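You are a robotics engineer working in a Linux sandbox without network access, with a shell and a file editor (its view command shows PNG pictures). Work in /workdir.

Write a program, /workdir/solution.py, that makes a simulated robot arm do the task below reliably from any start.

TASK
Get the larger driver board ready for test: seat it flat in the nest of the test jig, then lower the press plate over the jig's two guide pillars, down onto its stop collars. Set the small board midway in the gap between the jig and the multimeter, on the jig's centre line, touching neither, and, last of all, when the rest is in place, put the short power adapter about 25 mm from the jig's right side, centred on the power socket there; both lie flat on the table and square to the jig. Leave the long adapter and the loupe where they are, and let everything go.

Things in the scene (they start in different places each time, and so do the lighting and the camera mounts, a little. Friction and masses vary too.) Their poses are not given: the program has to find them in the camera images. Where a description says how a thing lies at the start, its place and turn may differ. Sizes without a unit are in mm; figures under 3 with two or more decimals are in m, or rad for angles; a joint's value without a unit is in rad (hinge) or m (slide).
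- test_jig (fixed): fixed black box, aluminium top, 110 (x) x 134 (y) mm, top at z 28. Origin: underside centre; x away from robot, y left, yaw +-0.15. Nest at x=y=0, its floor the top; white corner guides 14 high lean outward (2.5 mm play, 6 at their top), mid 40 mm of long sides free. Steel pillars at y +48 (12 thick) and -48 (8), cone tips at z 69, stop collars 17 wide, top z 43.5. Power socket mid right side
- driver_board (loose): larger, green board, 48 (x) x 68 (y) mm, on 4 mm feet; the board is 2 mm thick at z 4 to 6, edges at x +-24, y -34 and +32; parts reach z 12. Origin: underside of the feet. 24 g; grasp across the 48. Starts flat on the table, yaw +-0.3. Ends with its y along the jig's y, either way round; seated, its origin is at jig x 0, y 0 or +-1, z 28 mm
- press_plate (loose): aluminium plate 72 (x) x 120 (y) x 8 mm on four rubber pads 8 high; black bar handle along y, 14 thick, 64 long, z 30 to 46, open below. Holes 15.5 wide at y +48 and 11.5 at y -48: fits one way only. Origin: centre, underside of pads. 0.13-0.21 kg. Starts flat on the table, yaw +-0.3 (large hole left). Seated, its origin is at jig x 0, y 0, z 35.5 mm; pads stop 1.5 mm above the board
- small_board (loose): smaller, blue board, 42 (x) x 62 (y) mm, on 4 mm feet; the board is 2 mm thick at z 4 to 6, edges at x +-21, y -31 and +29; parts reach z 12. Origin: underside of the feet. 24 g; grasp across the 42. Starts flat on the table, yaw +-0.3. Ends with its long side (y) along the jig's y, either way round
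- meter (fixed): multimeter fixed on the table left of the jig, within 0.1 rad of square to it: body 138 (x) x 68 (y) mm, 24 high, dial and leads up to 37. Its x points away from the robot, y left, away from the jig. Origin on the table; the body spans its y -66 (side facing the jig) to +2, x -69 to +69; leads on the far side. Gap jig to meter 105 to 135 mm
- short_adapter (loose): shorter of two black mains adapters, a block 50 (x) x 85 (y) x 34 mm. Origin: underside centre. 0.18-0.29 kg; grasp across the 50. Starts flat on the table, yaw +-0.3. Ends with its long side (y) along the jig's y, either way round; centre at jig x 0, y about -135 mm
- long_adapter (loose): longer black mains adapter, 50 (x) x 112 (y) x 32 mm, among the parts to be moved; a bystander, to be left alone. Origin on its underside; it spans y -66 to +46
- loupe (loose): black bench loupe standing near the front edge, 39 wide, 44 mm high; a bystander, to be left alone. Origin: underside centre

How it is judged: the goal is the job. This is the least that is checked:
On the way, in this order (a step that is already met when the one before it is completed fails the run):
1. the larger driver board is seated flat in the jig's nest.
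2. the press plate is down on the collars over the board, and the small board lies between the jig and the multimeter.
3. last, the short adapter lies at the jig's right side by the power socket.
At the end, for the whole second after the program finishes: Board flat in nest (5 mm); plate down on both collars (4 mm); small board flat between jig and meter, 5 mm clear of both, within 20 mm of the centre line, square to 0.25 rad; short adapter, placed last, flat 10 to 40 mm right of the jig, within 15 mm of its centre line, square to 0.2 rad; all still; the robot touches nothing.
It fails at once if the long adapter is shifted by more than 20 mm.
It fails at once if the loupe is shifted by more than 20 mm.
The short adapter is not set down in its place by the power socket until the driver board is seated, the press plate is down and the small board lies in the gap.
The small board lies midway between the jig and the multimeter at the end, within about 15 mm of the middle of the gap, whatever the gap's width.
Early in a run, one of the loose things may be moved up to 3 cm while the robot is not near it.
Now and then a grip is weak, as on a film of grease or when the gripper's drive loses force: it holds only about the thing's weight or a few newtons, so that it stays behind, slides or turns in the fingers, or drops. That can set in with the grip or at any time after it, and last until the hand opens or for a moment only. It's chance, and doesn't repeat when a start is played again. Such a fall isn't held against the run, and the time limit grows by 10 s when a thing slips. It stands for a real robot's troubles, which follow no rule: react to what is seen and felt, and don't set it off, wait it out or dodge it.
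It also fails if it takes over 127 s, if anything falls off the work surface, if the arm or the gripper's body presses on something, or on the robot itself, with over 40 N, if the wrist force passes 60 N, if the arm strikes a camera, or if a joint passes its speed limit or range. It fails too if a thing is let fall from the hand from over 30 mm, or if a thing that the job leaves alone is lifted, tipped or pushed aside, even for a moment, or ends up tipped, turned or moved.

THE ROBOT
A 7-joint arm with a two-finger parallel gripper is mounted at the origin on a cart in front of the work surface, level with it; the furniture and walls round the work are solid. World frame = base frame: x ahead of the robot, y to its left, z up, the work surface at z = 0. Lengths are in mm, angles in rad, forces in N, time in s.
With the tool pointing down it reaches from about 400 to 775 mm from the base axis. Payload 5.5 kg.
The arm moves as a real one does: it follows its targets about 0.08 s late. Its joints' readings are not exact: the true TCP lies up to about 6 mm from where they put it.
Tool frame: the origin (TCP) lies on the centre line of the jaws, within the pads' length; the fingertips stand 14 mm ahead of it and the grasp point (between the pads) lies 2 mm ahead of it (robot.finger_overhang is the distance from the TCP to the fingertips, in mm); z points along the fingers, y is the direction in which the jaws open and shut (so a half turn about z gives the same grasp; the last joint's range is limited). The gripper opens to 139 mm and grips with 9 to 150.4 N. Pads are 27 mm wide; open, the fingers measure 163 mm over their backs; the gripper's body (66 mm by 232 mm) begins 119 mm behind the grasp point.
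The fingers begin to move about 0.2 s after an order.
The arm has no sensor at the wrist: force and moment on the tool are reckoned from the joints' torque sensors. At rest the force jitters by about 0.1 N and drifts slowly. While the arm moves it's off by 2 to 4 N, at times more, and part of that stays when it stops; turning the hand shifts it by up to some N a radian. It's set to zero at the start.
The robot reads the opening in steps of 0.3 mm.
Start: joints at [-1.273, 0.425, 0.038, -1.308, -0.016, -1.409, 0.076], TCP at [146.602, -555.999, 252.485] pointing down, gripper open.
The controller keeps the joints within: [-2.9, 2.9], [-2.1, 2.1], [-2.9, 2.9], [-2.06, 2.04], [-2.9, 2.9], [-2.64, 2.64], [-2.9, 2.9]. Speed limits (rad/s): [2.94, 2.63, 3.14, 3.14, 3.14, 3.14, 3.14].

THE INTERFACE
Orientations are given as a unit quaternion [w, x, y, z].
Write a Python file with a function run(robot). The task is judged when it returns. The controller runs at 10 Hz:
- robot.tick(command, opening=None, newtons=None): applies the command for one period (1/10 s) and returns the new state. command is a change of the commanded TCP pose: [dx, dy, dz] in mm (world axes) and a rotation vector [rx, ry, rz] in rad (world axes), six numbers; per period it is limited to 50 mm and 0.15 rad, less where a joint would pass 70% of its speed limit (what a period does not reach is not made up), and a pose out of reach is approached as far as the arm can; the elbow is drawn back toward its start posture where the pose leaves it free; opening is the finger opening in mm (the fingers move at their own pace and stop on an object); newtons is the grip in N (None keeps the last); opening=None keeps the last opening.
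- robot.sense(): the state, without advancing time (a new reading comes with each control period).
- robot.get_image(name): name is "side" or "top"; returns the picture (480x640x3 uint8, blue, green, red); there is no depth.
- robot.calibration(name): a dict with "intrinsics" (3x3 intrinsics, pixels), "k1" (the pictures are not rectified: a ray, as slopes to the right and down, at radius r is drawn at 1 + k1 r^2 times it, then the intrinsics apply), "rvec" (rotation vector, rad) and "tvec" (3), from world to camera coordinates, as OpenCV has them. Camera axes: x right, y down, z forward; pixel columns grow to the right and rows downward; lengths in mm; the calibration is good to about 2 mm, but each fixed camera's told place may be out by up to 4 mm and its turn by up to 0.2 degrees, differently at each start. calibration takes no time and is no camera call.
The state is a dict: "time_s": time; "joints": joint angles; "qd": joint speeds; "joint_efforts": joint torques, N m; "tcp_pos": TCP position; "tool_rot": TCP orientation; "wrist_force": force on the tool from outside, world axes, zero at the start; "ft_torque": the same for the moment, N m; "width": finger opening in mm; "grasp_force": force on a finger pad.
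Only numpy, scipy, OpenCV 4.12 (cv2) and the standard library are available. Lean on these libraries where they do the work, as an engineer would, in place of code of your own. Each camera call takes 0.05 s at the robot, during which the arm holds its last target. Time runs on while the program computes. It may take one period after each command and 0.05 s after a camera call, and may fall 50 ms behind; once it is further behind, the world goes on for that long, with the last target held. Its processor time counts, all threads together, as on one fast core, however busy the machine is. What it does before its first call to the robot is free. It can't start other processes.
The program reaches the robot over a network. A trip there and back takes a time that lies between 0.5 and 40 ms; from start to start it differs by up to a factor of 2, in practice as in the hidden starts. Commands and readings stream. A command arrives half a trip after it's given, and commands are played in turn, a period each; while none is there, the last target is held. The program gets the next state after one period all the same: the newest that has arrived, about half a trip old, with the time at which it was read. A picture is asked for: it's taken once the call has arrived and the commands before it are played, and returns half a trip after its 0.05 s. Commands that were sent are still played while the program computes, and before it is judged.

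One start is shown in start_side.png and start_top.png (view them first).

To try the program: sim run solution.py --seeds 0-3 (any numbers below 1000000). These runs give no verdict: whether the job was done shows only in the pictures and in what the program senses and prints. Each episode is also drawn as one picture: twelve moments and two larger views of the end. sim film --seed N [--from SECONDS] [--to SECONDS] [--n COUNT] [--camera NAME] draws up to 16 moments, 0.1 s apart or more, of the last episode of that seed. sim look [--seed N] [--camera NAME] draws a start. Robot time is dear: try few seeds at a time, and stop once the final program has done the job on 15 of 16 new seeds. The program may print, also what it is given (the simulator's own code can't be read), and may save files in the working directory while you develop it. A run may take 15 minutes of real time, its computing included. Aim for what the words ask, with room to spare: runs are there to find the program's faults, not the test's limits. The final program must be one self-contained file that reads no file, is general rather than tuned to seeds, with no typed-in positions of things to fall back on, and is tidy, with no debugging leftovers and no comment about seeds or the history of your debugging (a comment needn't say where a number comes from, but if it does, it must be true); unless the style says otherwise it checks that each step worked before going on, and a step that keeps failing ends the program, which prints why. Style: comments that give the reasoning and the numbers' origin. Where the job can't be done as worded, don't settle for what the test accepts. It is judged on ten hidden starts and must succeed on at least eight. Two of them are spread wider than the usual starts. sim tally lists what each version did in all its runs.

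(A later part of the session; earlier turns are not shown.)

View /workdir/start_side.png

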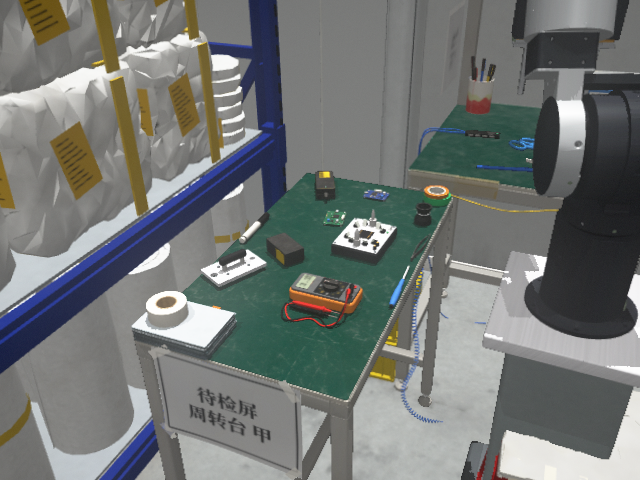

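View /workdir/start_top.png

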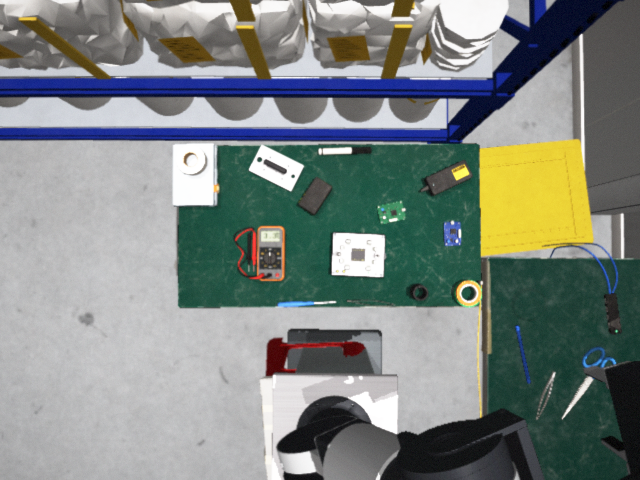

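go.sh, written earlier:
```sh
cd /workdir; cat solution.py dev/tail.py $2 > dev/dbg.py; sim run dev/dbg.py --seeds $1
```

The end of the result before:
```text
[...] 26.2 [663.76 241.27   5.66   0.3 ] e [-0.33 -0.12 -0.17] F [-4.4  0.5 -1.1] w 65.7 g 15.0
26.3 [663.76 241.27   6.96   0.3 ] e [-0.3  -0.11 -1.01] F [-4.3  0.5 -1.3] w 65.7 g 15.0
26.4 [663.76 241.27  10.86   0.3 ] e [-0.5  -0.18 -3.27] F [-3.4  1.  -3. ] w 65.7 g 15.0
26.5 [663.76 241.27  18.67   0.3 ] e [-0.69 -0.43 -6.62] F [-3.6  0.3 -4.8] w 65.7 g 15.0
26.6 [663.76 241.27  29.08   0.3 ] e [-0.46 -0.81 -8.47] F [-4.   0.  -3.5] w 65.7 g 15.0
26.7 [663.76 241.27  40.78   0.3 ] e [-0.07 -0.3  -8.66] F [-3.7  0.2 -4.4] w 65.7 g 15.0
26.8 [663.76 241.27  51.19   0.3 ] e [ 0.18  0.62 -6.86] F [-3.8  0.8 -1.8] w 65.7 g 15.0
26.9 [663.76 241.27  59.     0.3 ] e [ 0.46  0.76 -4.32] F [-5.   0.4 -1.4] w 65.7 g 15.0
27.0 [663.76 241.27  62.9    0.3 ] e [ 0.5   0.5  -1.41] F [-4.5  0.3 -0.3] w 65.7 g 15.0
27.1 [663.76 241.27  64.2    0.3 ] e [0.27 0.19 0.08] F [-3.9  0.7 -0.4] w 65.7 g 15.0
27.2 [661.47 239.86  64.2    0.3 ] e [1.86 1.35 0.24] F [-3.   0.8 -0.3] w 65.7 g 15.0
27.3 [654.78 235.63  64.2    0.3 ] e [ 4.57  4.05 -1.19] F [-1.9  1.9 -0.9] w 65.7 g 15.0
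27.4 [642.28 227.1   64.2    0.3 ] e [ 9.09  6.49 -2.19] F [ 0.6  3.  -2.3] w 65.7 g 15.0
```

```bash
cd /workdir; PYTHONPATH=dev python3 - <<'E'
from ed import edit
edit((("def jig():","JIG, METER, LONG"),'''def jig():
    signs = list(itertools.product((-1, 1), repeat=2))
    guides = [part for sx, sy in signs for x0, x1, y0, y1 in ((28, 35, 21, 31), (11, 21, 37, 44))
              for part in (box(sx * x0, sx * (x1 + 2), sy * y0, sy * y1, 28, 34, WHITE, BLACK),
                           box(sx * x0, sx * x1, sy * y0, sy * y1, 34, 42, WHITE, (225,) * 3))]
    pillars = [part for y, r in ((-48, 4), (48, 6)) for part in
               (disc(0, y, 8, 28, 43.5, WHITE, STEEL), disc(0, y, r, 43.5, 59, (205,) * 3, STEEL),
                disc(0, y, r / 2, 59, 67, STEEL, STEEL))]
    terminals = [disc(-43, y, 3.5, 28, 39, (130, 210, 240), BLACK) for y in (35, 52)]
    parts = sorted(guides + pillars + terminals, key=lambda part: round(part[0][:, 1].mean()))
    return [box(-55, 55, -67, 67, 0, 26.5, BLACK, BLACK), box(-54, 54, -66, 66, 26.5, 28, WHITE),
            box(-16, 16, -17, 17, 28, 28, DARK), *parts]


'''),
("box(-6.5, 6.5, -32, 32, 34, 43, (45, 45, 48))],","""disc(0, -24, 4, 16, 32, STEEL, STEEL),
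            disc(0, 24, 4, 16, 32, STEEL, STEEL), box(-3.5, 3.5, -29, 29, 31, 35, BLACK, BLACK),
            box(-6.5, 6.5, -32, 32, 34, 42, BLACK, BLACK),
            box(-3.5, 3.5, -29, 29, 42, 45, (50, 50, 52), BLACK)],"""),
(("def paint(","# ------"),'''def paint(canvas, name, pose, to_pixels, above=-math.inf):
    """Draws a model, or only as much of it as is above a height."""
    points = place(CORNERS[name], pose)
    points[:, 2] = np.maximum(points[:, 2], above)
    pixels = np.round(to_pixels(points) * 16).astype(np.int32)
    for corners, top, side in MODELS[name]:
        own, pixels = pixels[:len(corners)], pixels[len(corners):]
        if pose[2] + corners[0, 2] > above:
            cv2.fillConvexPoly(canvas, cv2.convexHull(own), side, cv2.LINE_8, 4)
            cv2.fillConvexPoly(canvas, own[:len(own) // 2], top, cv2.LINE_8, 4)


'''),
("""            paint(self.backdrop, other, others[other], self.to_pixels)
""","""            paint(self.backdrop, other, others[other], self.to_pixels)
        # The jig's guides and pillars stand in front of a thing that lies on the jig.
        on_jig = JIG in others and pose[2] + face_height(name) > 29
        self.jig = others[JIG] if on_jig else None
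"""),
("""        paint(canvas, self.name, pose, self.to_pixels)
        return""","""        paint(canvas, self.name, pose, self.to_pixels)
        if self.jig is not None:
            paint(canvas, JIG, self.jig, self.to_pixels, max(pose[2] + face_height(self.name), 28))
        return"""),
# unload before the fingers move
("""                self.step(np.r_[self.target[:2], z + 0.1, self.target[3:]])
                return True
""","""                self.unload(z, rest)
                return True
"""),
("    def close(self","""    def unload(self, z, rest):
        \"\"\"Backs off a contact at height z: fingers that move while pressed down jam.\"\"\"
        self.touched_at = z
        for lift in np.arange(0.4, 2.5, 0.25):
            self.step(np.r_[self.target[:2], z + lift, self.target[3:]])
            if (self.force - rest)[2] < 3:
                return

    def close(self"""),
("        self.held_width = None\n        self.target","        self.held_width = self.touched_at = None\n        self.target"),
)
edit(("        self.touched_at = z\n",""),("self.held_width = self.touched_at = None","self.held_width = None"),
('''    """Lowers until something stops the hand, and returns whether something did. With
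        give_way it yields sideways, so that cones and sloping guides can centre the load.'''[4:],
'''"""Lowers until something stops the hand; returns at what height, or None. With
        give_way it yields sideways, so that cones and sloping guides can centre the load.'''),
("""                self.unload(z, rest)
                return True""","""                self.unload(z, rest)
                return z"""),
("""            self.step(pose)
        return False""","""            self.step(pose)
        return None"""),
("""            if arm.lower(math.inf, at[2] - (doubt + 3 if tips < 5 else 0)):
                if on_table:
                    arm.shift_frame(np.array([0, 0, arm.measured()[2]]))
                    self.table_felt = True
                arm.step(arm.target + (0, 0, 1.2, 0, 0, 0))
""","""            z = arm.lower(math.inf, at[2] - (doubt + 3 if tips < 5 else 0))
            if z is not None:
                arm.step(np.r_[arm.target[:2], z + 1.2, arm.target[3:]])
                if on_table:
                    arm.shift_frame(np.array([0, 0, z]))
                    self.table_felt = True
"""))
E
cat > dev/t4.py <<'E'
import sys,glob; sys.path.insert(0,'.')
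from solution import *
import pickle
np.set_printoptions(precision=2,suppress=True,linewidth=200)
R={DRIVER:[],PLATE:[]}
for f in sorted(glob.glob('data/run_*.pkl')):
    L,P,cal=pickle.load(open(f,'rb'))
    if not P: continue
    top,side=Camera(cal['top']),Camera(cal['side'])
    top.picture,side.picture=[x.astype(np.float32) for x in P[0][:2]]; J=P[0][2][JIG]; J=fit([top],JIG,J,{})[1]
    side.centre[:2]+=(J-fit([side],JIG,J,{})[1])[:2]
    for t,s,poses,exp in P[1:]:
        top.picture,side.picture=t.astype(np.float32),s.astype(np.float32)
        n=PLATE if PLATE in exp else DRIVER
        if n not in exp or exp[n][2]==0 or SHORT in exp: continue
        m,q=fit([top,side],n,exp[n],{JIG:J},range(6)); e=np.r_[relative(q,J)-[0,0,exp[n][2]],wrap(q[3]-J[3],math.pi),q[4:]]
        print(f,n,'%.2f'%m,e);R[n].append(e)
for n in R: print(n,np.mean(R[n],0),np.std(R[n],0),np.abs(R[n]).max(0))
E
python3 dev/t4.py; python3 dev/ov.py
```

View /tmp/a.png

```text
data/run_205388.pkl driver board 0.30 [-0.75 -0.63 -1.32 -0.01  0.    0.04]
data/run_205388.pkl press plate 0.27 [ 0.29 -1.15 -2.07  0.   -0.01 -0.01]
data/run_205388.pkl press plate 0.27 [ 0.26 -1.14 -2.07  0.   -0.01 -0.01]
data/run_233215.pkl driver board 0.33 [-0.07 -0.78 -1.04 -0.02 -0.04  0.06]
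data/run_233215.pkl driver board 0.34 [-0.44 -1.13 -1.02 -0.01 -0.02  0.06]
data/run_233215.pkl driver board 0.34 [-0.42 -1.11 -1.1  -0.01 -0.02  0.05]
data/run_357006.pkl driver board 0.31 [-0.76  1.05 -0.68 -0.02 -0.02  0.04]
data/run_357006.pkl press plate 0.31 [-0.04  0.27 -0.96 -0.   -0.01 -0.02]
data/run_357006.pkl press plate 0.31 [ 0.01  0.2  -1.03 -0.   -0.01 -0.02]
data/run_703556.pkl driver board 0.30 [-1.47 -1.45 -0.85 -0.02 -0.02  0.05]
data/run_703556.pkl press plate 0.32 [-0.48  0.08 -1.22 -0.01 -0.01 -0.01]
data/run_703556.pkl press plate 0.32 [-0.39  0.07 -1.3  -0.01 -0.01 -0.01]
driver board [-0.65 -0.67 -1.   -0.02 -0.02  0.05] [0.43 0.81 0.2  0.   0.01 0.01] [1.47 1.45 1.32 0.02 0.04 0.06]
press plate [-0.06 -0.28 -1.44 -0.   -0.01 -0.01] [0.29 0.62 0.46 0.   0.   0.  ] [0.48 1.15 2.07 0.01 0.01 0.02]
```

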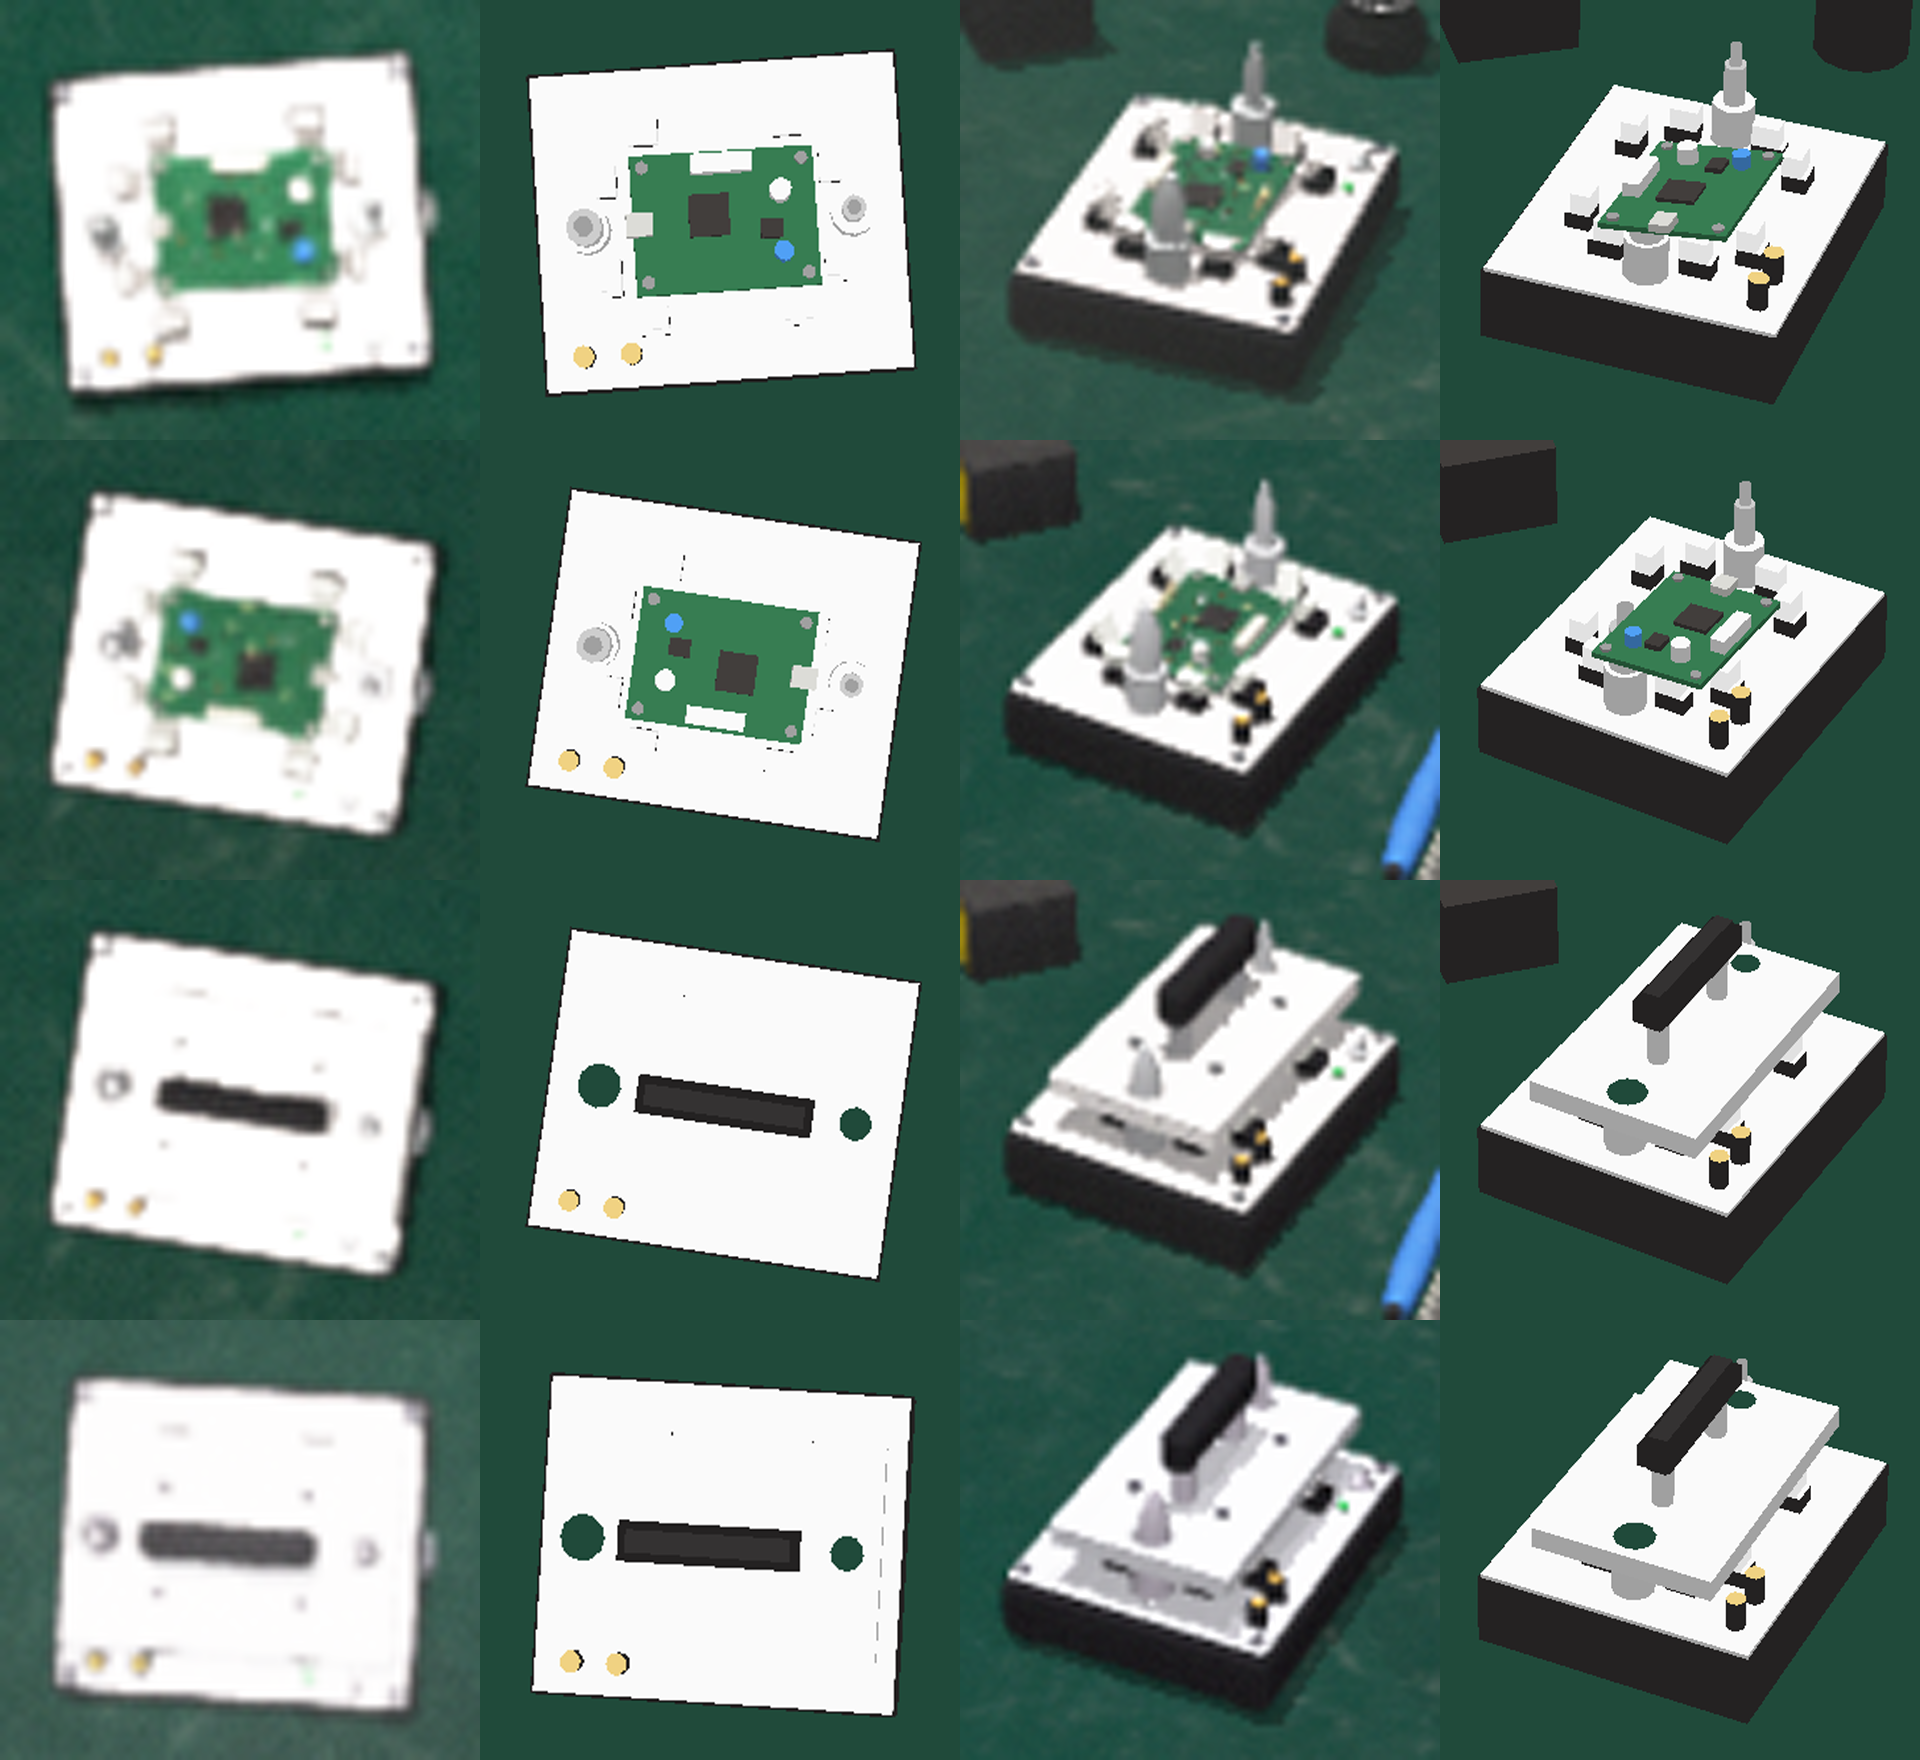

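```bash
cd /workdir; PYTHONPATH=dev python3 - <<'E'
from ed import edit
edit((("    def look(self, expected)","    def candidates"),'''    def look(self, expected):
        """Finds all loose things anew, trying first the poses where some are expected.
        One that isn't seen keeps its last pose and is listed as unseen."""
        self.take_pictures()
        before, self.poses = self.poses, {name: self.poses[name] for name in (JIG, METER)}
        self.unseen = set()
        for name in (LONG, PLATE, DRIVER, SMALL, SHORT):
            if name == DRIVER and name in before and overlap(
                    footprint(PLATE, self.poses[PLATE]), footprint(DRIVER, before[name], -8)):
                self.poses[name] = before[name]     # the plate covers it, as it should
            elif not self.find(name, expected.get(name)):
                if name not in before:
                    raise Failure(f"can't find the {name}")
                self.poses[name] = before[name]
                self.unseen.add(name)
        self.find_loupe()
        if self.clutter is None:    # the rest doesn't move, and isn't searched again
            self.clutter = self.find_clutter()
            self.searched = self.bench & ~self.clutter[::int(CELL), ::int(CELL)]

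'''),
("        self.poses, self.clutter = {}, None\n","        self.poses, self.unseen, self.clutter = {}, set(), None\n"),
("""        self.side.centre[:2] += (self.poses[JIG] - seen)[:2]
""","""        self.side.centre[:2] += (self.poses[JIG] - seen)[:2]
        self.look({})
"""),
("""        self.take_pictures()
        before,""","""        before,"""),
(("        if misfit > self.FOUND:\n","    def find_loupe"),'''        if misfit > self.FOUND:
            return False
        if pose[2] < 4 and np.hypot(*pose[4:]) < 0.15:  # on the table, close to a neighbour
            pose = fit([self.top], name, flat(*pose[[0, 1, 3]]), self.poses)[1]
        if name == PLATE and pose[2] == 0:
            pose[3] += math.pi * (self.hole_area(pose, 48) < self.hole_area(pose, -48))
        self.poses[name] = pose
        return True

'''),
("""        if not self.support(name, pose):
            return fit""","""        if pose[2] == 0 and not self.support(name, pose):
            return fit"""),
("GRASPS = {DRIVER: (48, 1.2, 15, 3), PLATE: (14, 22, 40, 0),\n          SMALL: (42, 1.2, 15, 12), SHORT: (50, 9, 20, 8)}\nLENGTHS = {DRIVER: 68, SMALL: 62, SHORT: 85}",
 "GRASPS = {DRIVER: (48, 1.2, 15, 3), PLATE: (14, 22, 40, 0),\n          SMALL: (42, 1.2, 15, 9), SHORT: (50, 9, 15, 6)}\nLENGTHS = {DRIVER: 66, SMALL: 60, SHORT: 85}     # for grasping by the ends"),
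(("TRAVEL_HEIGHT = 105","ATTEMPTS"),'''LOOKOUTS = (325, -410, 180), (190, -500, 230)   # where the arm hides none of the bench
'''),
("""Grasp = namedtuple('Grasp', 'room turn along across width opening')""","""Grasp = namedtuple('Grasp', 'room turn along across width opening')"""),
(("        self.table_felt = False\n","    def routes"),'''        self.felt_seated = set()    # those that were felt to reach their seat in the jig
        self.obstructed = set()     # those at whose sides the fingers didn't get down
        self.table_felt = False

    def run(self, templates):
        self.arm = Arm(self.robot)
        self.scene = Scene(self.robot, templates)
        self.feel_for_jig()
        tries, lookout = dict.fromkeys(GRASPS, 0), 0
        while True:
            self.look(LOOKOUTS[lookout])
            name = next((n for n in (DRIVER, PLATE, SMALL, SHORT) if not self.in_place(n)), None)
            if name is None:
                return
            tries[name] += 1
            if name in self.scene.unseen:
                if tries[name] > ATTEMPTS:
                    raise Failure(f"can't find the {name} lying right side up on the bench")
                lookout = 1 - lookout       # the arm's shadow falls elsewhere from there
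            elif tries[name] > ATTEMPTS:
                raise Failure(f'the {name} is not in its place after {ATTEMPTS} attempts')
            else:
                try:
                    self.advance(name)
                except Retry as trouble:
                    print(f'{name}: {trouble}; looking again')
                    self.arm.move_to_height(150)    # it may have come to rest on the pillars

    # ---- moving about

    def travel(self, pose, opening=None):
        """Takes the empty hand up and across to above the pose, round the arm's base."""
        arm = self.arm
        height = 22 + max(place(CORNERS[name], at)[:, 2].max()
                          for name, at in [*self.scene.poses.items(), *self.expected.items()])
        if arm.target[2] < height - 1:
            arm.move_to_height(height)
        end = np.r_[pose[:2], max(pose[2], height), pose[3:]]
        arm.move(end, bulge=self.routes(end)[0][0], opening=opening)

'''),
(("    def withdraw(self)","    def hand_yaw"),'''    def look(self, lookout):
        swing = azimuth(lookout) - azimuth(self.arm.target)
        self.travel(flat(*lookout[:2], self.arm.target[3] + swing, lookout[2]))
        self.scene.take_pictures()
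        self.scene.look(self.expected)

'''),
("""            if arm.target[2] > TRAVEL_HEIGHT:
                self.travel(pose, opening)
            else:
                arm.move_to_height(82)      # clear of the cone tips at 69
                arm.move(np.r_[pose[:2], 82, pose[3:]], opening=opening)
""","""            self.travel(pose, opening)
"""),
(("    def in_place(self","    def free_place"),'''    def in_place(self, name):
        pose, goal = self.scene.poses[name], self.goal(name)
        x, y, z = relative(pose, goal)
        # The plate fits one way only; it can't get down to its height the other way round.
        errors = np.abs([x, y, wrap(pose[3] - goal[3], math.pi)])
        # The cameras tell height to about 2 mm and tilt to 0.06, touch tells them better.
        doubt = 2 if name in self.felt_seated else 1
        level = abs(z) < 3.5 * doubt and np.hypot(*pose[4:]) < 0.1 * doubt
        return name not in self.scene.unseen and level and (errors < TOLERANCES[name]).all()

'''),
("""        if cost == np.inf:
            raise Failure(f'there is no free place to put the {name} down')
        return pose""","""        if cost < np.inf:
            return pose
        if self.scene.poses[name][2] == 0:      # at least where it came from is free
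            return self.scene.poses[name]
        raise Failure(f'there is no free place to put the {name} down')"""),
(("        grasp = self.plan_grasp(name, 0)\n","    def plan_grasp"),'''        pose = self.scene.poses[name]
        if name == PLATE and pose[2] > 0:
            goal = None     # its holes can only be told apart against the mat
        if np.hypot(*pose[4:]) < 0.15:
            pose[4:] = 0    # the jaws level a small tilt, and the cameras can't tell it well
        grasp = self.plan_grasp(name, 0)
        if name in LENGTHS and (name in self.obstructed or (grasp.room < 3.5 and pose[2] == 0)):
            endwise = self.plan_grasp(name, math.pi / 2)
            if endwise.room > min(grasp.room + 1, 3.5):
                grasp, goal = endwise, None
        if goal is None:
            print(f'moving the {name} to a free place first')
            goal = self.free_place(name, pose)
        self.transfer(name, grasp, goal)

'''),
("""        self.expected.pop(name, None)
        self.pick(name, grasp, yaw)
""","""        self.expected.pop(name, None)
        self.felt_seated.discard(name)
        self.pick(name, grasp, yaw)
"""),
("""            self.put(name, grasp, spot, yaw + turn + spot[3] - goal[3], at_any_rate=True)
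""","""            self.put(name, grasp, spot, yaw + spot[3] - pose[3], at_any_rate=True)
"""),
("spot = self.free_place(name, np.r_[pose[:3], goal[3:]])","spot = self.free_place(name, pose)"),
(("        on_table = not self","        arm.close(grasp"),'''        self.travel(hand, grasp.opening)
        doubt = 3 if self.table_felt else 7     # about the hand's height
        # Near a neighbour, or off the table, the fingers may meet something on the way down.
        start = at[2] + (doubt if tips < 5 else 0)
        if grasp.room < 3.5 or pose[2] > 0:
            reach = grasp.opening / 2 + FINGER_THICKNESS + 4
            grid = np.mgrid[-reach:reach, -18:19, :1].reshape(3, -1).T
            nearby = sample(self.scene.heights(name), place(grid, hand)).max()
            start = max(start, doubt + max(nearby, pose[2] + CORNERS[name][:, 2].max()))
        arm.move(np.r_[at[:2], start, hand[3:]], 200)
        arm.arrive()
        # A board's edge is too low to trust the arm's height: feel for what is below it.
        z = arm.lower(math.inf, at[2] - (doubt + 3 if tips < 5 else 0))
        self.obstructed.discard(name)
        if z is not None:
            if z > at[2] + doubt + (0 if pose[2] == 0 else 3):
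                self.obstructed.add(name)
                raise Retry("the fingers don't get down beside it")
            arm.step(np.r_[arm.target[:2], z + 1.2, arm.target[3:]])
            if pose[2] == 0 and tips < 5:
                arm.shift_frame(np.array([0, 0, z]))
                self.table_felt = True
'''),
("""            felt = arm.width
""","""            felt = arm.width
            self.obstructed.add(name)
"""),
("""            arm.lower(math.inf, hand[2] - 6, give_way=True)
            if arm.measured()[2] < hand[2] + inside:
                return True
""","""            z = arm.lower(math.inf, hand[2] - 7, give_way=True)
            if z is not None and abs(z - hand[2]) < 2:
                self.felt_seated.add(name)
            # Stopping a little high may only mean that it hangs low in the fingers; the
            # cameras will tell.
            if z is None or z < hand[2] + inside:
                return True
"""),
("""        self.expected = {}      # where""","""        self.expected = {}          # where"""),
)
edit(("""            self.obstructed.add(name)
            arm.release""","""            arm.release"""))
E
cat > dev/t5.py <<'E'
import sys,glob; sys.path.insert(0,'.')
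from solution import *
import pickle,time
np.set_printoptions(precision=2,suppress=True,linewidth=200)
T={n:make_templates(n) for n in MODELS}
class Fake:
    def __init__(s,cal,top,side): s.c,s.i=cal,{'top':top,'side':side}
    def calibration(s,n): return s.c[n]
    def get_image(s,n): return s.i[n]
for f in sorted(glob.glob('data/run_*.pkl')):
    L,P,cal=pickle.load(open(f,'rb'))
    if not P: continue
    r=Fake(cal,*P[0][:2]); sc=Scene(r,T)
    for t,s,poses,exp in P[1:]:
        r.i={'top':t,'side':s};sc.take_pictures();t0=time.process_time();sc.look({});o=''
        for n in poses:
            d=sc.poses[n]-poses[n];d[3]=wrap(d[3],math.pi)
            if np.abs(d[:3]).max()>3.5 or np.abs(d[3:]).max()>.1: o+=f' {n} {d}'
        print(f,'%.1f'%(time.process_time()-t0),sc.unseen,o)
E
python3 dev/t5.py
```

```text
data/run_205388.pkl 1.3 set() 
data/run_205388.pkl 0.9 set() 
data/run_205388.pkl 0.9 set() 
data/run_205388.pkl 0.9 set() 
data/run_233215.pkl 0.4 set() 
data/run_233215.pkl 1.3 set() 
data/run_233215.pkl 1.3 set() 
data/run_233215.pkl 1.3 set() 
data/run_233215.pkl 1.1 set()  driver board [ 0.61 -0.46 -1.68 -0.03 -0.12 -0.06]
data/run_357006.pkl 1.3 set() 
data/run_357006.pkl 1.4 set() 
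data/run_357006.pkl 1.1 set() 
data/run_357006.pkl 0.9 set() 
data/run_703556.pkl 1.2 set() 
data/run_703556.pkl 1.0 set() 
data/run_703556.pkl 1.0 set() 
data/run_703556.pkl 0.9 set()
```

```bash
cd /workdir; python3 - <<'E'
s=open('dev/tail.py').read()
s=s.replace("hook(Arm,'step',lambda s,r,pre,*a:LOG.append(np.r_[s.state['time_s'],s.target,s.measured(),s.force,s.width,s.state['grasp_force'],s.state['joints']]))",
"""def _st(s,r,pre,*a):
    LOG.append(np.r_[s.state['time_s'],s.target,s.measured(),s.force,s.width,s.state['grasp_force'],s.state['joints']]);G['f'].write(LOG[-1].tobytes());G['f'].flush()
hook(Arm,'step',_st)""")
s=s.replace("    G['r']=robot\n","    G['r']=robot;k=int(abs(robot.calibration('top')['tvec'][0])*1e6)%1000000;G['f']=open('/workdir/data/log_%d.bin'%k,'wb');print('log',k)\n").replace(";print('log',k)\n",";print('log',k)\n",1)
s=s.replace("'wb'));print('log',k)","'wb'))")
s=s.replace("if q is not None and np.hypot","if q is not None and len(PICS)>2 and np.hypot")
open('dev/tail.py','w').write(s)
s=open('dev/show.py').read().replace("pickle.load(open(f'data/run_{sys.argv[1]}.pkl','rb'))[0]","np.fromfile(f'data/log_{sys.argv[1]}.bin').reshape(-1,25)")
open('dev/show.py','w').write(s)
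E
cat > dev/inj1.py <<'E'
_pick=Job.pick
def pick(self,name,grasp,yaw):
    if name in (DRIVER,PLATE) and name not in G.setdefault('inj',[]):
        G['inj'].append(name); e=ERR[int(self.scene.poses[JIG][0]>445)]; print('inject',e)
        grasp=grasp._replace(along=grasp.along+e)
    _pick(self,name,grasp,yaw)
Job.pick=pick
ERR=(4.5,-8)
E
sh dev/go.sh 0 dev/inj1.py; sh dev/go.sh 8 dev/inj1.py
```

```text
seed 0: ran (81.23 s, 2.2 s of it while the program computed)
  peaks (forces smoothed over 0.04 s; joint_speed as a share of its limit): {'wrist_N': 34.74, 'joint_speed': 0.47}
  printed:
    log 205388
       0.7 look 
      14.8 offset [ 1.87 -0.96  0.  ] jig [435.42  70.52] dyaw 0.002
      17.8 look 
    inject 4.5
      23.6 pick driver board [622.41 220.22   0.     1.84] room 10.0 turn 0.0 along 4.5 w 47.7 dz 3.6
      32.7 insert True [ 0.53 -2.05 -0.14]
      36.3 look  driver board err [ 0.49 -1.11 -1.56] yaw -0.002 tilt [0.01 0.04] mis 0.31
    inject 4.5
      39.9 pick press plate [629.98  67.36   0.     4.28] room 10.0 turn 0.0 along 4.5 w 13.8 dz 3.6
      49.9 insert True [-0.73  2.57  0.15]
      53.2 look  press plate err [-0.32 -2.64 -2.19] yaw 0.007 tilt [-0.01 -0.01] mis 0.20
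      57.6 pick small board [ 656.8  -232.16    0.      1.64] room 10.0 turn 0.0 along 0.0 w 41.7 dz 4.1
      67.4 look  small board err [-0.15  0.83  0.  ] yaw -0.003 tilt [0. 0.] mis 0.12
      71.4 pick short adapter [578.95 -45.71   0.     0.69] room 10.0 turn 0.0 along 0.0 w 50.1 dz 4.1
      79.9 look  short adapter err [-0.18  0.87  0.  ] yaw 0.005 tilt [0. 0.] mis 0.16
    done: everything is seen in its place
seed 0 drawn, picture: /workdir/pics/film_23_0.png
1 run
seed 8: ran (85.25 s, 2.01 s of it while the program computed)
  peaks (forces smoothed over 0.04 s; joint_speed as a share of its limit): {'wrist_N': 26.14, 'joint_speed': 0.54}
  printed:
    log 9494
       0.7 look 
      14.8 offset [ 5.51 -0.19  0.  ] jig [452.18  13.87] dyaw -0.002
      17.7 look 
    inject -8
      22.9 pick driver board [632.07 104.9    0.     4.23] room 10.0 turn 0.0 along -8.0 w 47.7 dz 3.6
      35.0 insert True [-0.33  0.88  1.98]
      38.4 look  driver board err [ 2.1  -0.09 -0.17] yaw -0.002 tilt [-0.05  0.04] mis 0.26
    inject -8
      41.7 pick press plate [ 624.1  -151.15    0.      1.39] room 10.0 turn 0.0 along -8.0 w 13.8 dz 3.6
      55.4 insert True [ 0.27  6.95 -0.21]
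      58.5 look  press plate err [-0.45 -0.6  -1.6 ] yaw 0.004 tilt [-0.03 -0.01] mis 0.21
      63.6 pick small board [570.91 -57.5    0.     2.82] room 10.0 turn 0.0 along 0.0 w 41.7 dz 3.5
      72.3 look  small board err [0.44 1.95 0.  ] yaw -0.003 tilt [0. 0.] mis 0.14
      75.9 pick short adapter [ 485.22 -279.48    0.      0.48] room 10.0 turn 0.0 along 0.0 w 49.8 dz 3.5
      84.0 look  short adapter err [-0.56  0.24  0.  ] yaw -0.018 tilt [0. 0.] mis 0.18
    done: everything is seen in its place
seed 8 drawn, picture: /workdir/pics/film_24_8.png
1 run
```

```bash
cd /workdir; python3 dev/show.py 9494 27 35.5 45.5 55.6 | awk 'NR%2==0' | cut -c1-120; python3 - <<'E'
import pickle,cv2,numpy as np,sys
sys.path.insert(0,'.')
from solution import *
L,P,cal=pickle.load(open('data/run_9494.pkl','rb'))
row=[]
for i in (2,3):
  for j,n in enumerate(('top','side')):
    u=Camera(cal[n]).project(P[i][2][JIG][:3]+[0,0,35]).astype(int)
    row.append(cv2.resize(P[i][j][u[1]-40:u[1]+40,u[0]-40:u[0]+40],(480,480),interpolation=cv2.INTER_CUBIC))
cv2.imwrite('/tmp/a.png',np.hstack(row))
E
```

View /tmp/a.png

```text
27.1 [452.18  13.87  44.65   0.08] e [-0.08 -0.03  0.84] F [3.9 5.4 0.9] w 47.7 g 15.0
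27.3 [452.18  13.87  43.35   0.08] e [-0.08 -0.06  0.84] F [4.  6.3 0.5] w 47.7 g 15.0
27.5 [452.18  13.87  42.05   0.08] e [-0.08 -0.06  0.83] F [4.7 6.2 0.9] w 47.7 g 15.0
27.7 [452.18  13.87  40.75   0.08] e [-0.09 -0.07  0.82] F [4.4 5.8 0.9] w 47.7 g 15.0
27.9 [452.18  13.87  39.45   0.08] e [-0.07 -0.03  0.82] F [4.5 6.  1.8] w 47.7 g 15.0
28.1 [452.18  13.87  38.15   0.08] e [-0.03 -0.02  0.92] F [3.5 6.8 5.5] w 47.7 g 15.0
28.3 [452.18  13.87  37.91   0.08] e [-0.02 -0.02  0.48] F [3.3 7.  6.9] w 47.7 g 15.0
28.5 [452.17  13.87  37.71   0.08] e [ 0.   -0.02  0.48] F [3.1 6.8 6.9] w 47.7 g 15.0
28.7 [452.15  13.87  37.5    0.08] e [ 0.02 -0.02  0.47] F [3.1 7.1 6.7] w 47.7 g 15.0
28.9 [452.13  13.87  37.29   0.08] e [ 0.03 -0.02  0.47] F [2.9 6.9 6.9] w 47.7 g 15.0
29.1 [452.1   13.87  37.09   0.08] e [ 0.05 -0.03  0.47] F [3.2 6.7 6.7] w 47.7 g 15.0
29.3 [452.08  13.87  36.88   0.08] e [ 0.07 -0.03  0.49] F [3.  6.7 7. ] w 47.7 g 15.0
29.5 [452.07  13.87  36.67   0.08] e [ 0.09 -0.03  0.5 ] F [2.9 6.6 6.5] w 47.7 g 15.0
29.7 [452.04  13.87  36.45   0.08] e [ 0.11 -0.04  0.53] F [3.1 6.3 6.8] w 47.7 g 15.0
29.9 [452.02  13.87  36.23   0.08] e [ 0.13 -0.04  0.55] F [3.  6.2 6.7] w 47.7 g 15.0
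30.1 [451.99  13.87  36.03   0.08] e [ 0.16 -0.04  0.58] F [3. 6. 7.] w 47.7 g 15.0
30.3 [451.96  13.87  35.83   0.08] e [ 0.19 -0.04  0.59] F [3.1 6.1 7.2] w 47.7 g 15.0
30.5 [451.95  13.87  35.62   0.08] e [ 0.2  -0.02  0.62] F [3.4 6.1 6.8] w 47.7 g 15.0
30.7 [451.95  13.87  35.42   0.08] e [ 0.2  -0.03  0.66] F [3.4 6.2 6.9] w 47.7 g 15.0
30.9 [451.95  13.87  35.22   0.08] e [ 0.19 -0.04  0.6 ] F [3.7 6.1 6.3] w 47.7 g 15.0
31.1 [451.95  13.87  34.99   0.08] e [ 0.2  -0.02  0.59] F [3.7 6.1 6.4] w 47.7 g 15.0
31.3 [451.95  13.87  34.76   0.08] e [ 0.19 -0.04  0.59] F [3.5 5.9 6.6] w 47.7 g 15.0
31.5 [451.95  13.87  34.53   0.08] e [ 0.19 -0.01  0.58] F [3.8 6.  6.5] w 47.7 g 15.0
31.7 [451.95  13.87  34.3    0.08] e [ 0.18 -0.02  0.57] F [4.  6.2 6.5] w 47.7 g 15.0
31.9 [451.95  13.87  34.06   0.08] e [ 0.17 -0.02  0.57] F [4.1 5.7 6.2] w 47.7 g 15.0
32.1 [451.95  13.87  33.82   0.08] e [ 0.17 -0.02  0.56] F [4. 6. 6.] w 47.7 g 15.0
32.3 [451.95  13.87  33.58   0.08] e [ 0.16 -0.01  0.55] F [4.2 6.1 6. ] w 47.7 g 15.0
32.5 [451.95  13.87  33.34   0.08] e [ 0.15 -0.02  0.55] F [3.6 5.9 5.9] w 47.7 g 15.0
32.7 [451.95  13.87  33.09   0.08] e [ 0.14 -0.01  0.55] F [3.6 5.8 5.8] w 47.7 g 15.0
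32.9 [451.95  13.87  32.85   0.08] e [ 0.13 -0.    0.53] F [3.6 5.5 5.8] w 47.7 g 15.0
33.1 [451.95  13.87  32.59   0.08] e [ 0.12 -0.02  0.53] F [3.9 5.8 5.8] w 47.7 g 15.0
33.3 [451.95  13.87  32.34   0.08] e [ 0.09 -0.02  0.51] F [3.9 5.8 6.2] w 47.7 g 15.0
33.5 [451.95  13.87  32.09   0.08] e [ 0.07 -0.03  0.51] F [3.9 5.9 6. ] w 47.7 g 15.0
33.7 [451.95  13.87  31.84   0.08] e [-0.12  0.41  0.36] F [3.7 8.7 1.7] w 47.7 g 15.0
33.9 [451.95  14.02  30.54   0.08] e [-0.12  0.3   0.82] F [3.4 9.8 6.6] w 47.7 g 15.0
34.1 [451.9   14.3   30.53   0.08] e [-0.02  0.15  0.45] F [ 2.5  9.8 13.9] w 47.7 g 15.0
34.3 [451.81  14.52  30.68   0.08] e [ 0.07 -0.02  0.28] F [ 3.3  9.2 13.8] w 47.7 g 15.0
34.5 [451.81  14.71  30.78   0.08] e [ 0.03 -0.03  0.13] F [ 3.9  8.6 12.2] w 47.7 g 15.0
34.7 [451.81  14.71  31.56   0.08] e [ 0.05 -0.04 -0.66] F [ 3.5  9.3 12.2] w 47.7 g 15.0
34.9 [451.81  14.71  32.06   0.08] e [ 0.05 -0.01 -1.02] F [3.9 8.6 6.2] w 47.7 g 15.0
35.1 [451.81  14.71  32.31   0.08] e [-0.33 -0.05 -0.73] F [5.1 8.5 1.7] w 47.7 g 15.0
35.3 [451.81  14.71  32.31   0.08] e [-0.35 -0.57  0.03] F [4.7 4.4 0.5] w 56.1 g 0.0

45.6 [452.18  13.87  87.05  -3.06] e [-0.17 -0.11  0.64] F [-1.7  0.8 -0.2] w 13.8 g 40.0
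45.8 [452.18  13.87  85.75  -3.06] e [-0.12 -0.1   0.77] F [-1.8  0.9 -0.4] w 13.8 g 40.0
46.0 [452.18  13.87  84.45  -3.06] e [-0.11 -0.1   0.8 ] F [-0.9  0.5 -0.1] w 13.8 g 40.0
46.2 [452.18  13.87  83.15  -3.06] e [-0.09 -0.09  0.82] F [-0.4  1.1 -0.3] w 13.8 g 40.0
46.4 [452.18  13.87  81.85  -3.06] e [-0.07 -0.11  0.84] F [-0.1  0.7  1. ] w 13.8 g 40.0
46.6 [452.18  13.87  81.2   -3.06] e [ 0.09 -0.22  0.83] F [-2.4  1.8 13.3] w 13.8 g 40.0
46.8 [452.18  13.87  81.32  -3.06] e [ 0.08 -0.2   0.8 ] F [-1.9  1.5 10.3] w 13.8 g 40.0
47.0 [452.18  13.87  81.34  -3.06] e [ 0.08 -0.2   0.8 ] F [-1.8  1.5 10.2] w 13.8 g 40.0
47.2 [452.18  13.87  82.8   -3.06] e [ 0.78 -0.09  0.13] F [ 0.4  1.6 -1.8] w 13.8 g 40.0
47.4 [452.18  13.87  83.63  -3.06] e [ 0.25 -0.07 -0.15] F [ 0.2  1.6 -2.4] w 13.8 g 40.0
47.6 [452.18  13.87  85.9   -3.06] e [-0.8  -0.19 -0.97] F [ 0.6  2.4 -2.7] w 13.8 g 40.0
47.8 [452.18  13.87  88.17  -3.06] e [-0.43 -0.13 -0.48] F [-0.1  1.8 -2.9] w 13.8 g 40.0
48.0 [452.18  13.87  89.    -3.06] e [-0.15 -0.08  0.26] F [-0.1  2.3 -2.2] w 13.8 g 40.0
48.2 [452.26  12.98  89.    -3.06] e [0.19 0.44 0.5 ] F [-0.3  2.6 -2.5] w 13.8 g 40.0
48.4 [452.41  11.18  89.    -3.06] e [0.44 0.59 0.64] F [-0.5  2.9 -2.7] w 13.8 g 40.0
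48.6 [452.53   9.69  89.    -3.06] e [-0.03  0.25  0.47] F [-0.4  2.9 -2.9] w 13.8 g 40.0
48.8 [452.56   9.39  89.    -3.06] e [-0.22 -0.16  0.4 ] F [-0.4  2.5 -2.4] w 13.8 g 40.0
49.0 [452.56   9.39  87.7   -3.06] e [-0.51 -0.01  1.06] F [-0.5  1.8 -2.2] w 13.8 g 40.0
49.2 [452.56   9.39  86.4   -3.06] e [0.01 0.02 1.43] F [-0.9  2.  -2.1] w 13.8 g 40.0
49.4 [452.56   9.39  85.1   -3.06] e [ 0.09 -0.02  1.32] F [-0.9  2.7 -1.2] w 13.8 g 40.0
49.6 [452.56   9.39  83.8   -3.06] e [-0.1  -0.08  0.88] F [-0.8  3.1 -1.1] w 13.8 g 40.0
49.8 [452.56   9.39  82.5   -3.06] e [-0.09 -0.08  0.85] F [-0.2  3.3 -0.9] w 13.8 g 40.0
50.0 [452.56   9.39  81.2   -3.06] e [-0.09 -0.09  0.84] F [ 0.   2.5 -0.6] w 13.8 g 40.0
50.2 [452.56   9.39  79.9   -3.06] e [-0.1  -0.09  0.82] F [-0.5  2.4 -0.9] w 13.8 g 40.0
50.4 [452.56   9.39  78.6   -3.06] e [-0.09 -0.08  0.82] F [-0.6  2.8 -1. ] w 13.8 g 40.0
50.6 [452.56   9.39  77.3   -3.06] e [-0.07 -0.18  0.84] F [-0.   1.6  0.1] w 13.8 g 40.0
50.8 [452.56   9.39  76.    -3.06] e [-0.04 -0.34  0.88] F [0.  0.9 0.3] w 13.8 g 40.0
51.0 [452.56   9.32  74.7   -3.06] e [ 0.03 -0.47  0.92] F [-0.1 -1.2  0.7] w 13.8 g 40.0
51.2 [452.56   9.05  73.4   -3.06] e [ 0.06 -0.52  0.96] F [ 0.2 -3.3  2. ] w 13.8 g 40.0
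51.4 [452.56   8.61  73.13  -3.06] e [ 0.01 -0.37  0.48] F [ 0.4 -2.5  2.4] w 13.8 g 40.0
51.6 [452.56   8.24  72.86  -3.06] e [-0.03 -0.13  0.45] F [ 0.5 -2.6  1.9] w 13.8 g 40.0
51.8 [452.56   7.9   72.57  -3.06] e [-0.07  0.05  0.43] F [ 0.6 -2.   1.7] w 13.8 g 40.0
52.0 [452.56   7.64  71.77  -3.06] e [-0.09  0.14  0.88] F [ 0.2 -1.1  1.5] w 13.8 g 40.0
52.2 [452.56   7.41  70.98  -3.06] e [-0.14 -0.01  0.46] F [ 1.3 -2.2  0.5] w 13.8 g 40.0
52.4 [452.56   7.09  69.68  -3.06] e [-0.08  0.12  0.83] F [ 0.9 -1.4 -0.2] w 13.8 g 40.0
52.6 [452.56   6.95  68.38  -3.06] e [-0.1   0.14  0.77] F [1.1 0.2 0.1] w 13.8 g 40.0
52.8 [452.56   6.91  67.08  -3.06] e [-0.11  0.13  0.79] F [1.3 1.  0.1] w 13.8 g 40.0
53.0 [452.56   6.91  65.78  -3.06] e [-0.14  0.08  0.79] F [ 1.5  0.9 -0.3] w 13.8 g 40.0
53.2 [452.56   6.91  64.48  -3.06] e [-0.15  0.05  0.79] F [ 2.1  1.3 -0.9] w 13.8 g 40.0
53.4 [452.62   6.91  63.18  -3.06] e [-0.19  0.02  0.8 ] F [ 2.1  1.5 -1.1] w 13.8 g 40.0
53.6 [452.68   6.91  61.88  -3.06] e [-0.23 -0.    0.78] F [ 1.4  2.2 -1.1] w 13.8 g 40.0
53.8 [452.68   6.91  60.58  -3.06] e [-0.15 -0.06  0.8 ] F [ 0.7  1.9 -0.9] w 13.8 g 40.0
54.0 [452.68   6.91  59.28  -3.06] e [-0.1  -0.13  0.83] F [ 0.2  1.6 -1. ] w 13.8 g 40.0
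54.2 [452.68   6.91  57.98  -3.06] e [-0.09 -0.18  0.83] F [ 0.4  1.1 -0.5] w 13.8 g 40.0
54.4 [452.68   6.91  56.68  -3.06] e [-0.07 -0.24  0.84] F [ 0.6  1.6 -1. ] w 13.8 g 40.0
54.6 [452.68   6.91  56.26  -3.06] e [-0.02 -0.33  0.77] F [-3.2  2.7 23.5] w 13.8 g 40.0
54.8 [452.58   6.91  57.07  -3.06] e [ 0.09 -0.32 -0.07] F [-3.5  2.3 25.2] w 13.8 g 40.0
55.0 [452.5    6.91  57.78  -3.06] e [ 0.16 -0.29 -0.67] F [-0.7 -0.4  6.8] w 13.8 g 40.0
55.2 [452.5    6.91  57.77  -3.06] e [ 0.2  -0.23 -0.66] F [-0.9  0.1  8.7] w 13.8 g 40.0
55.4 [452.5    6.91  58.27  -3.06] e [-0.01  0.02 -0.98] F [0.7 0.9 0.1] w 13.8 g 40.0
55.6 [452.5    6.91  58.27  -3.06] e [-0.26  0.04 -0.16] F [ 0.3  0.5 -1.6] w 13.8 g 40.0
```

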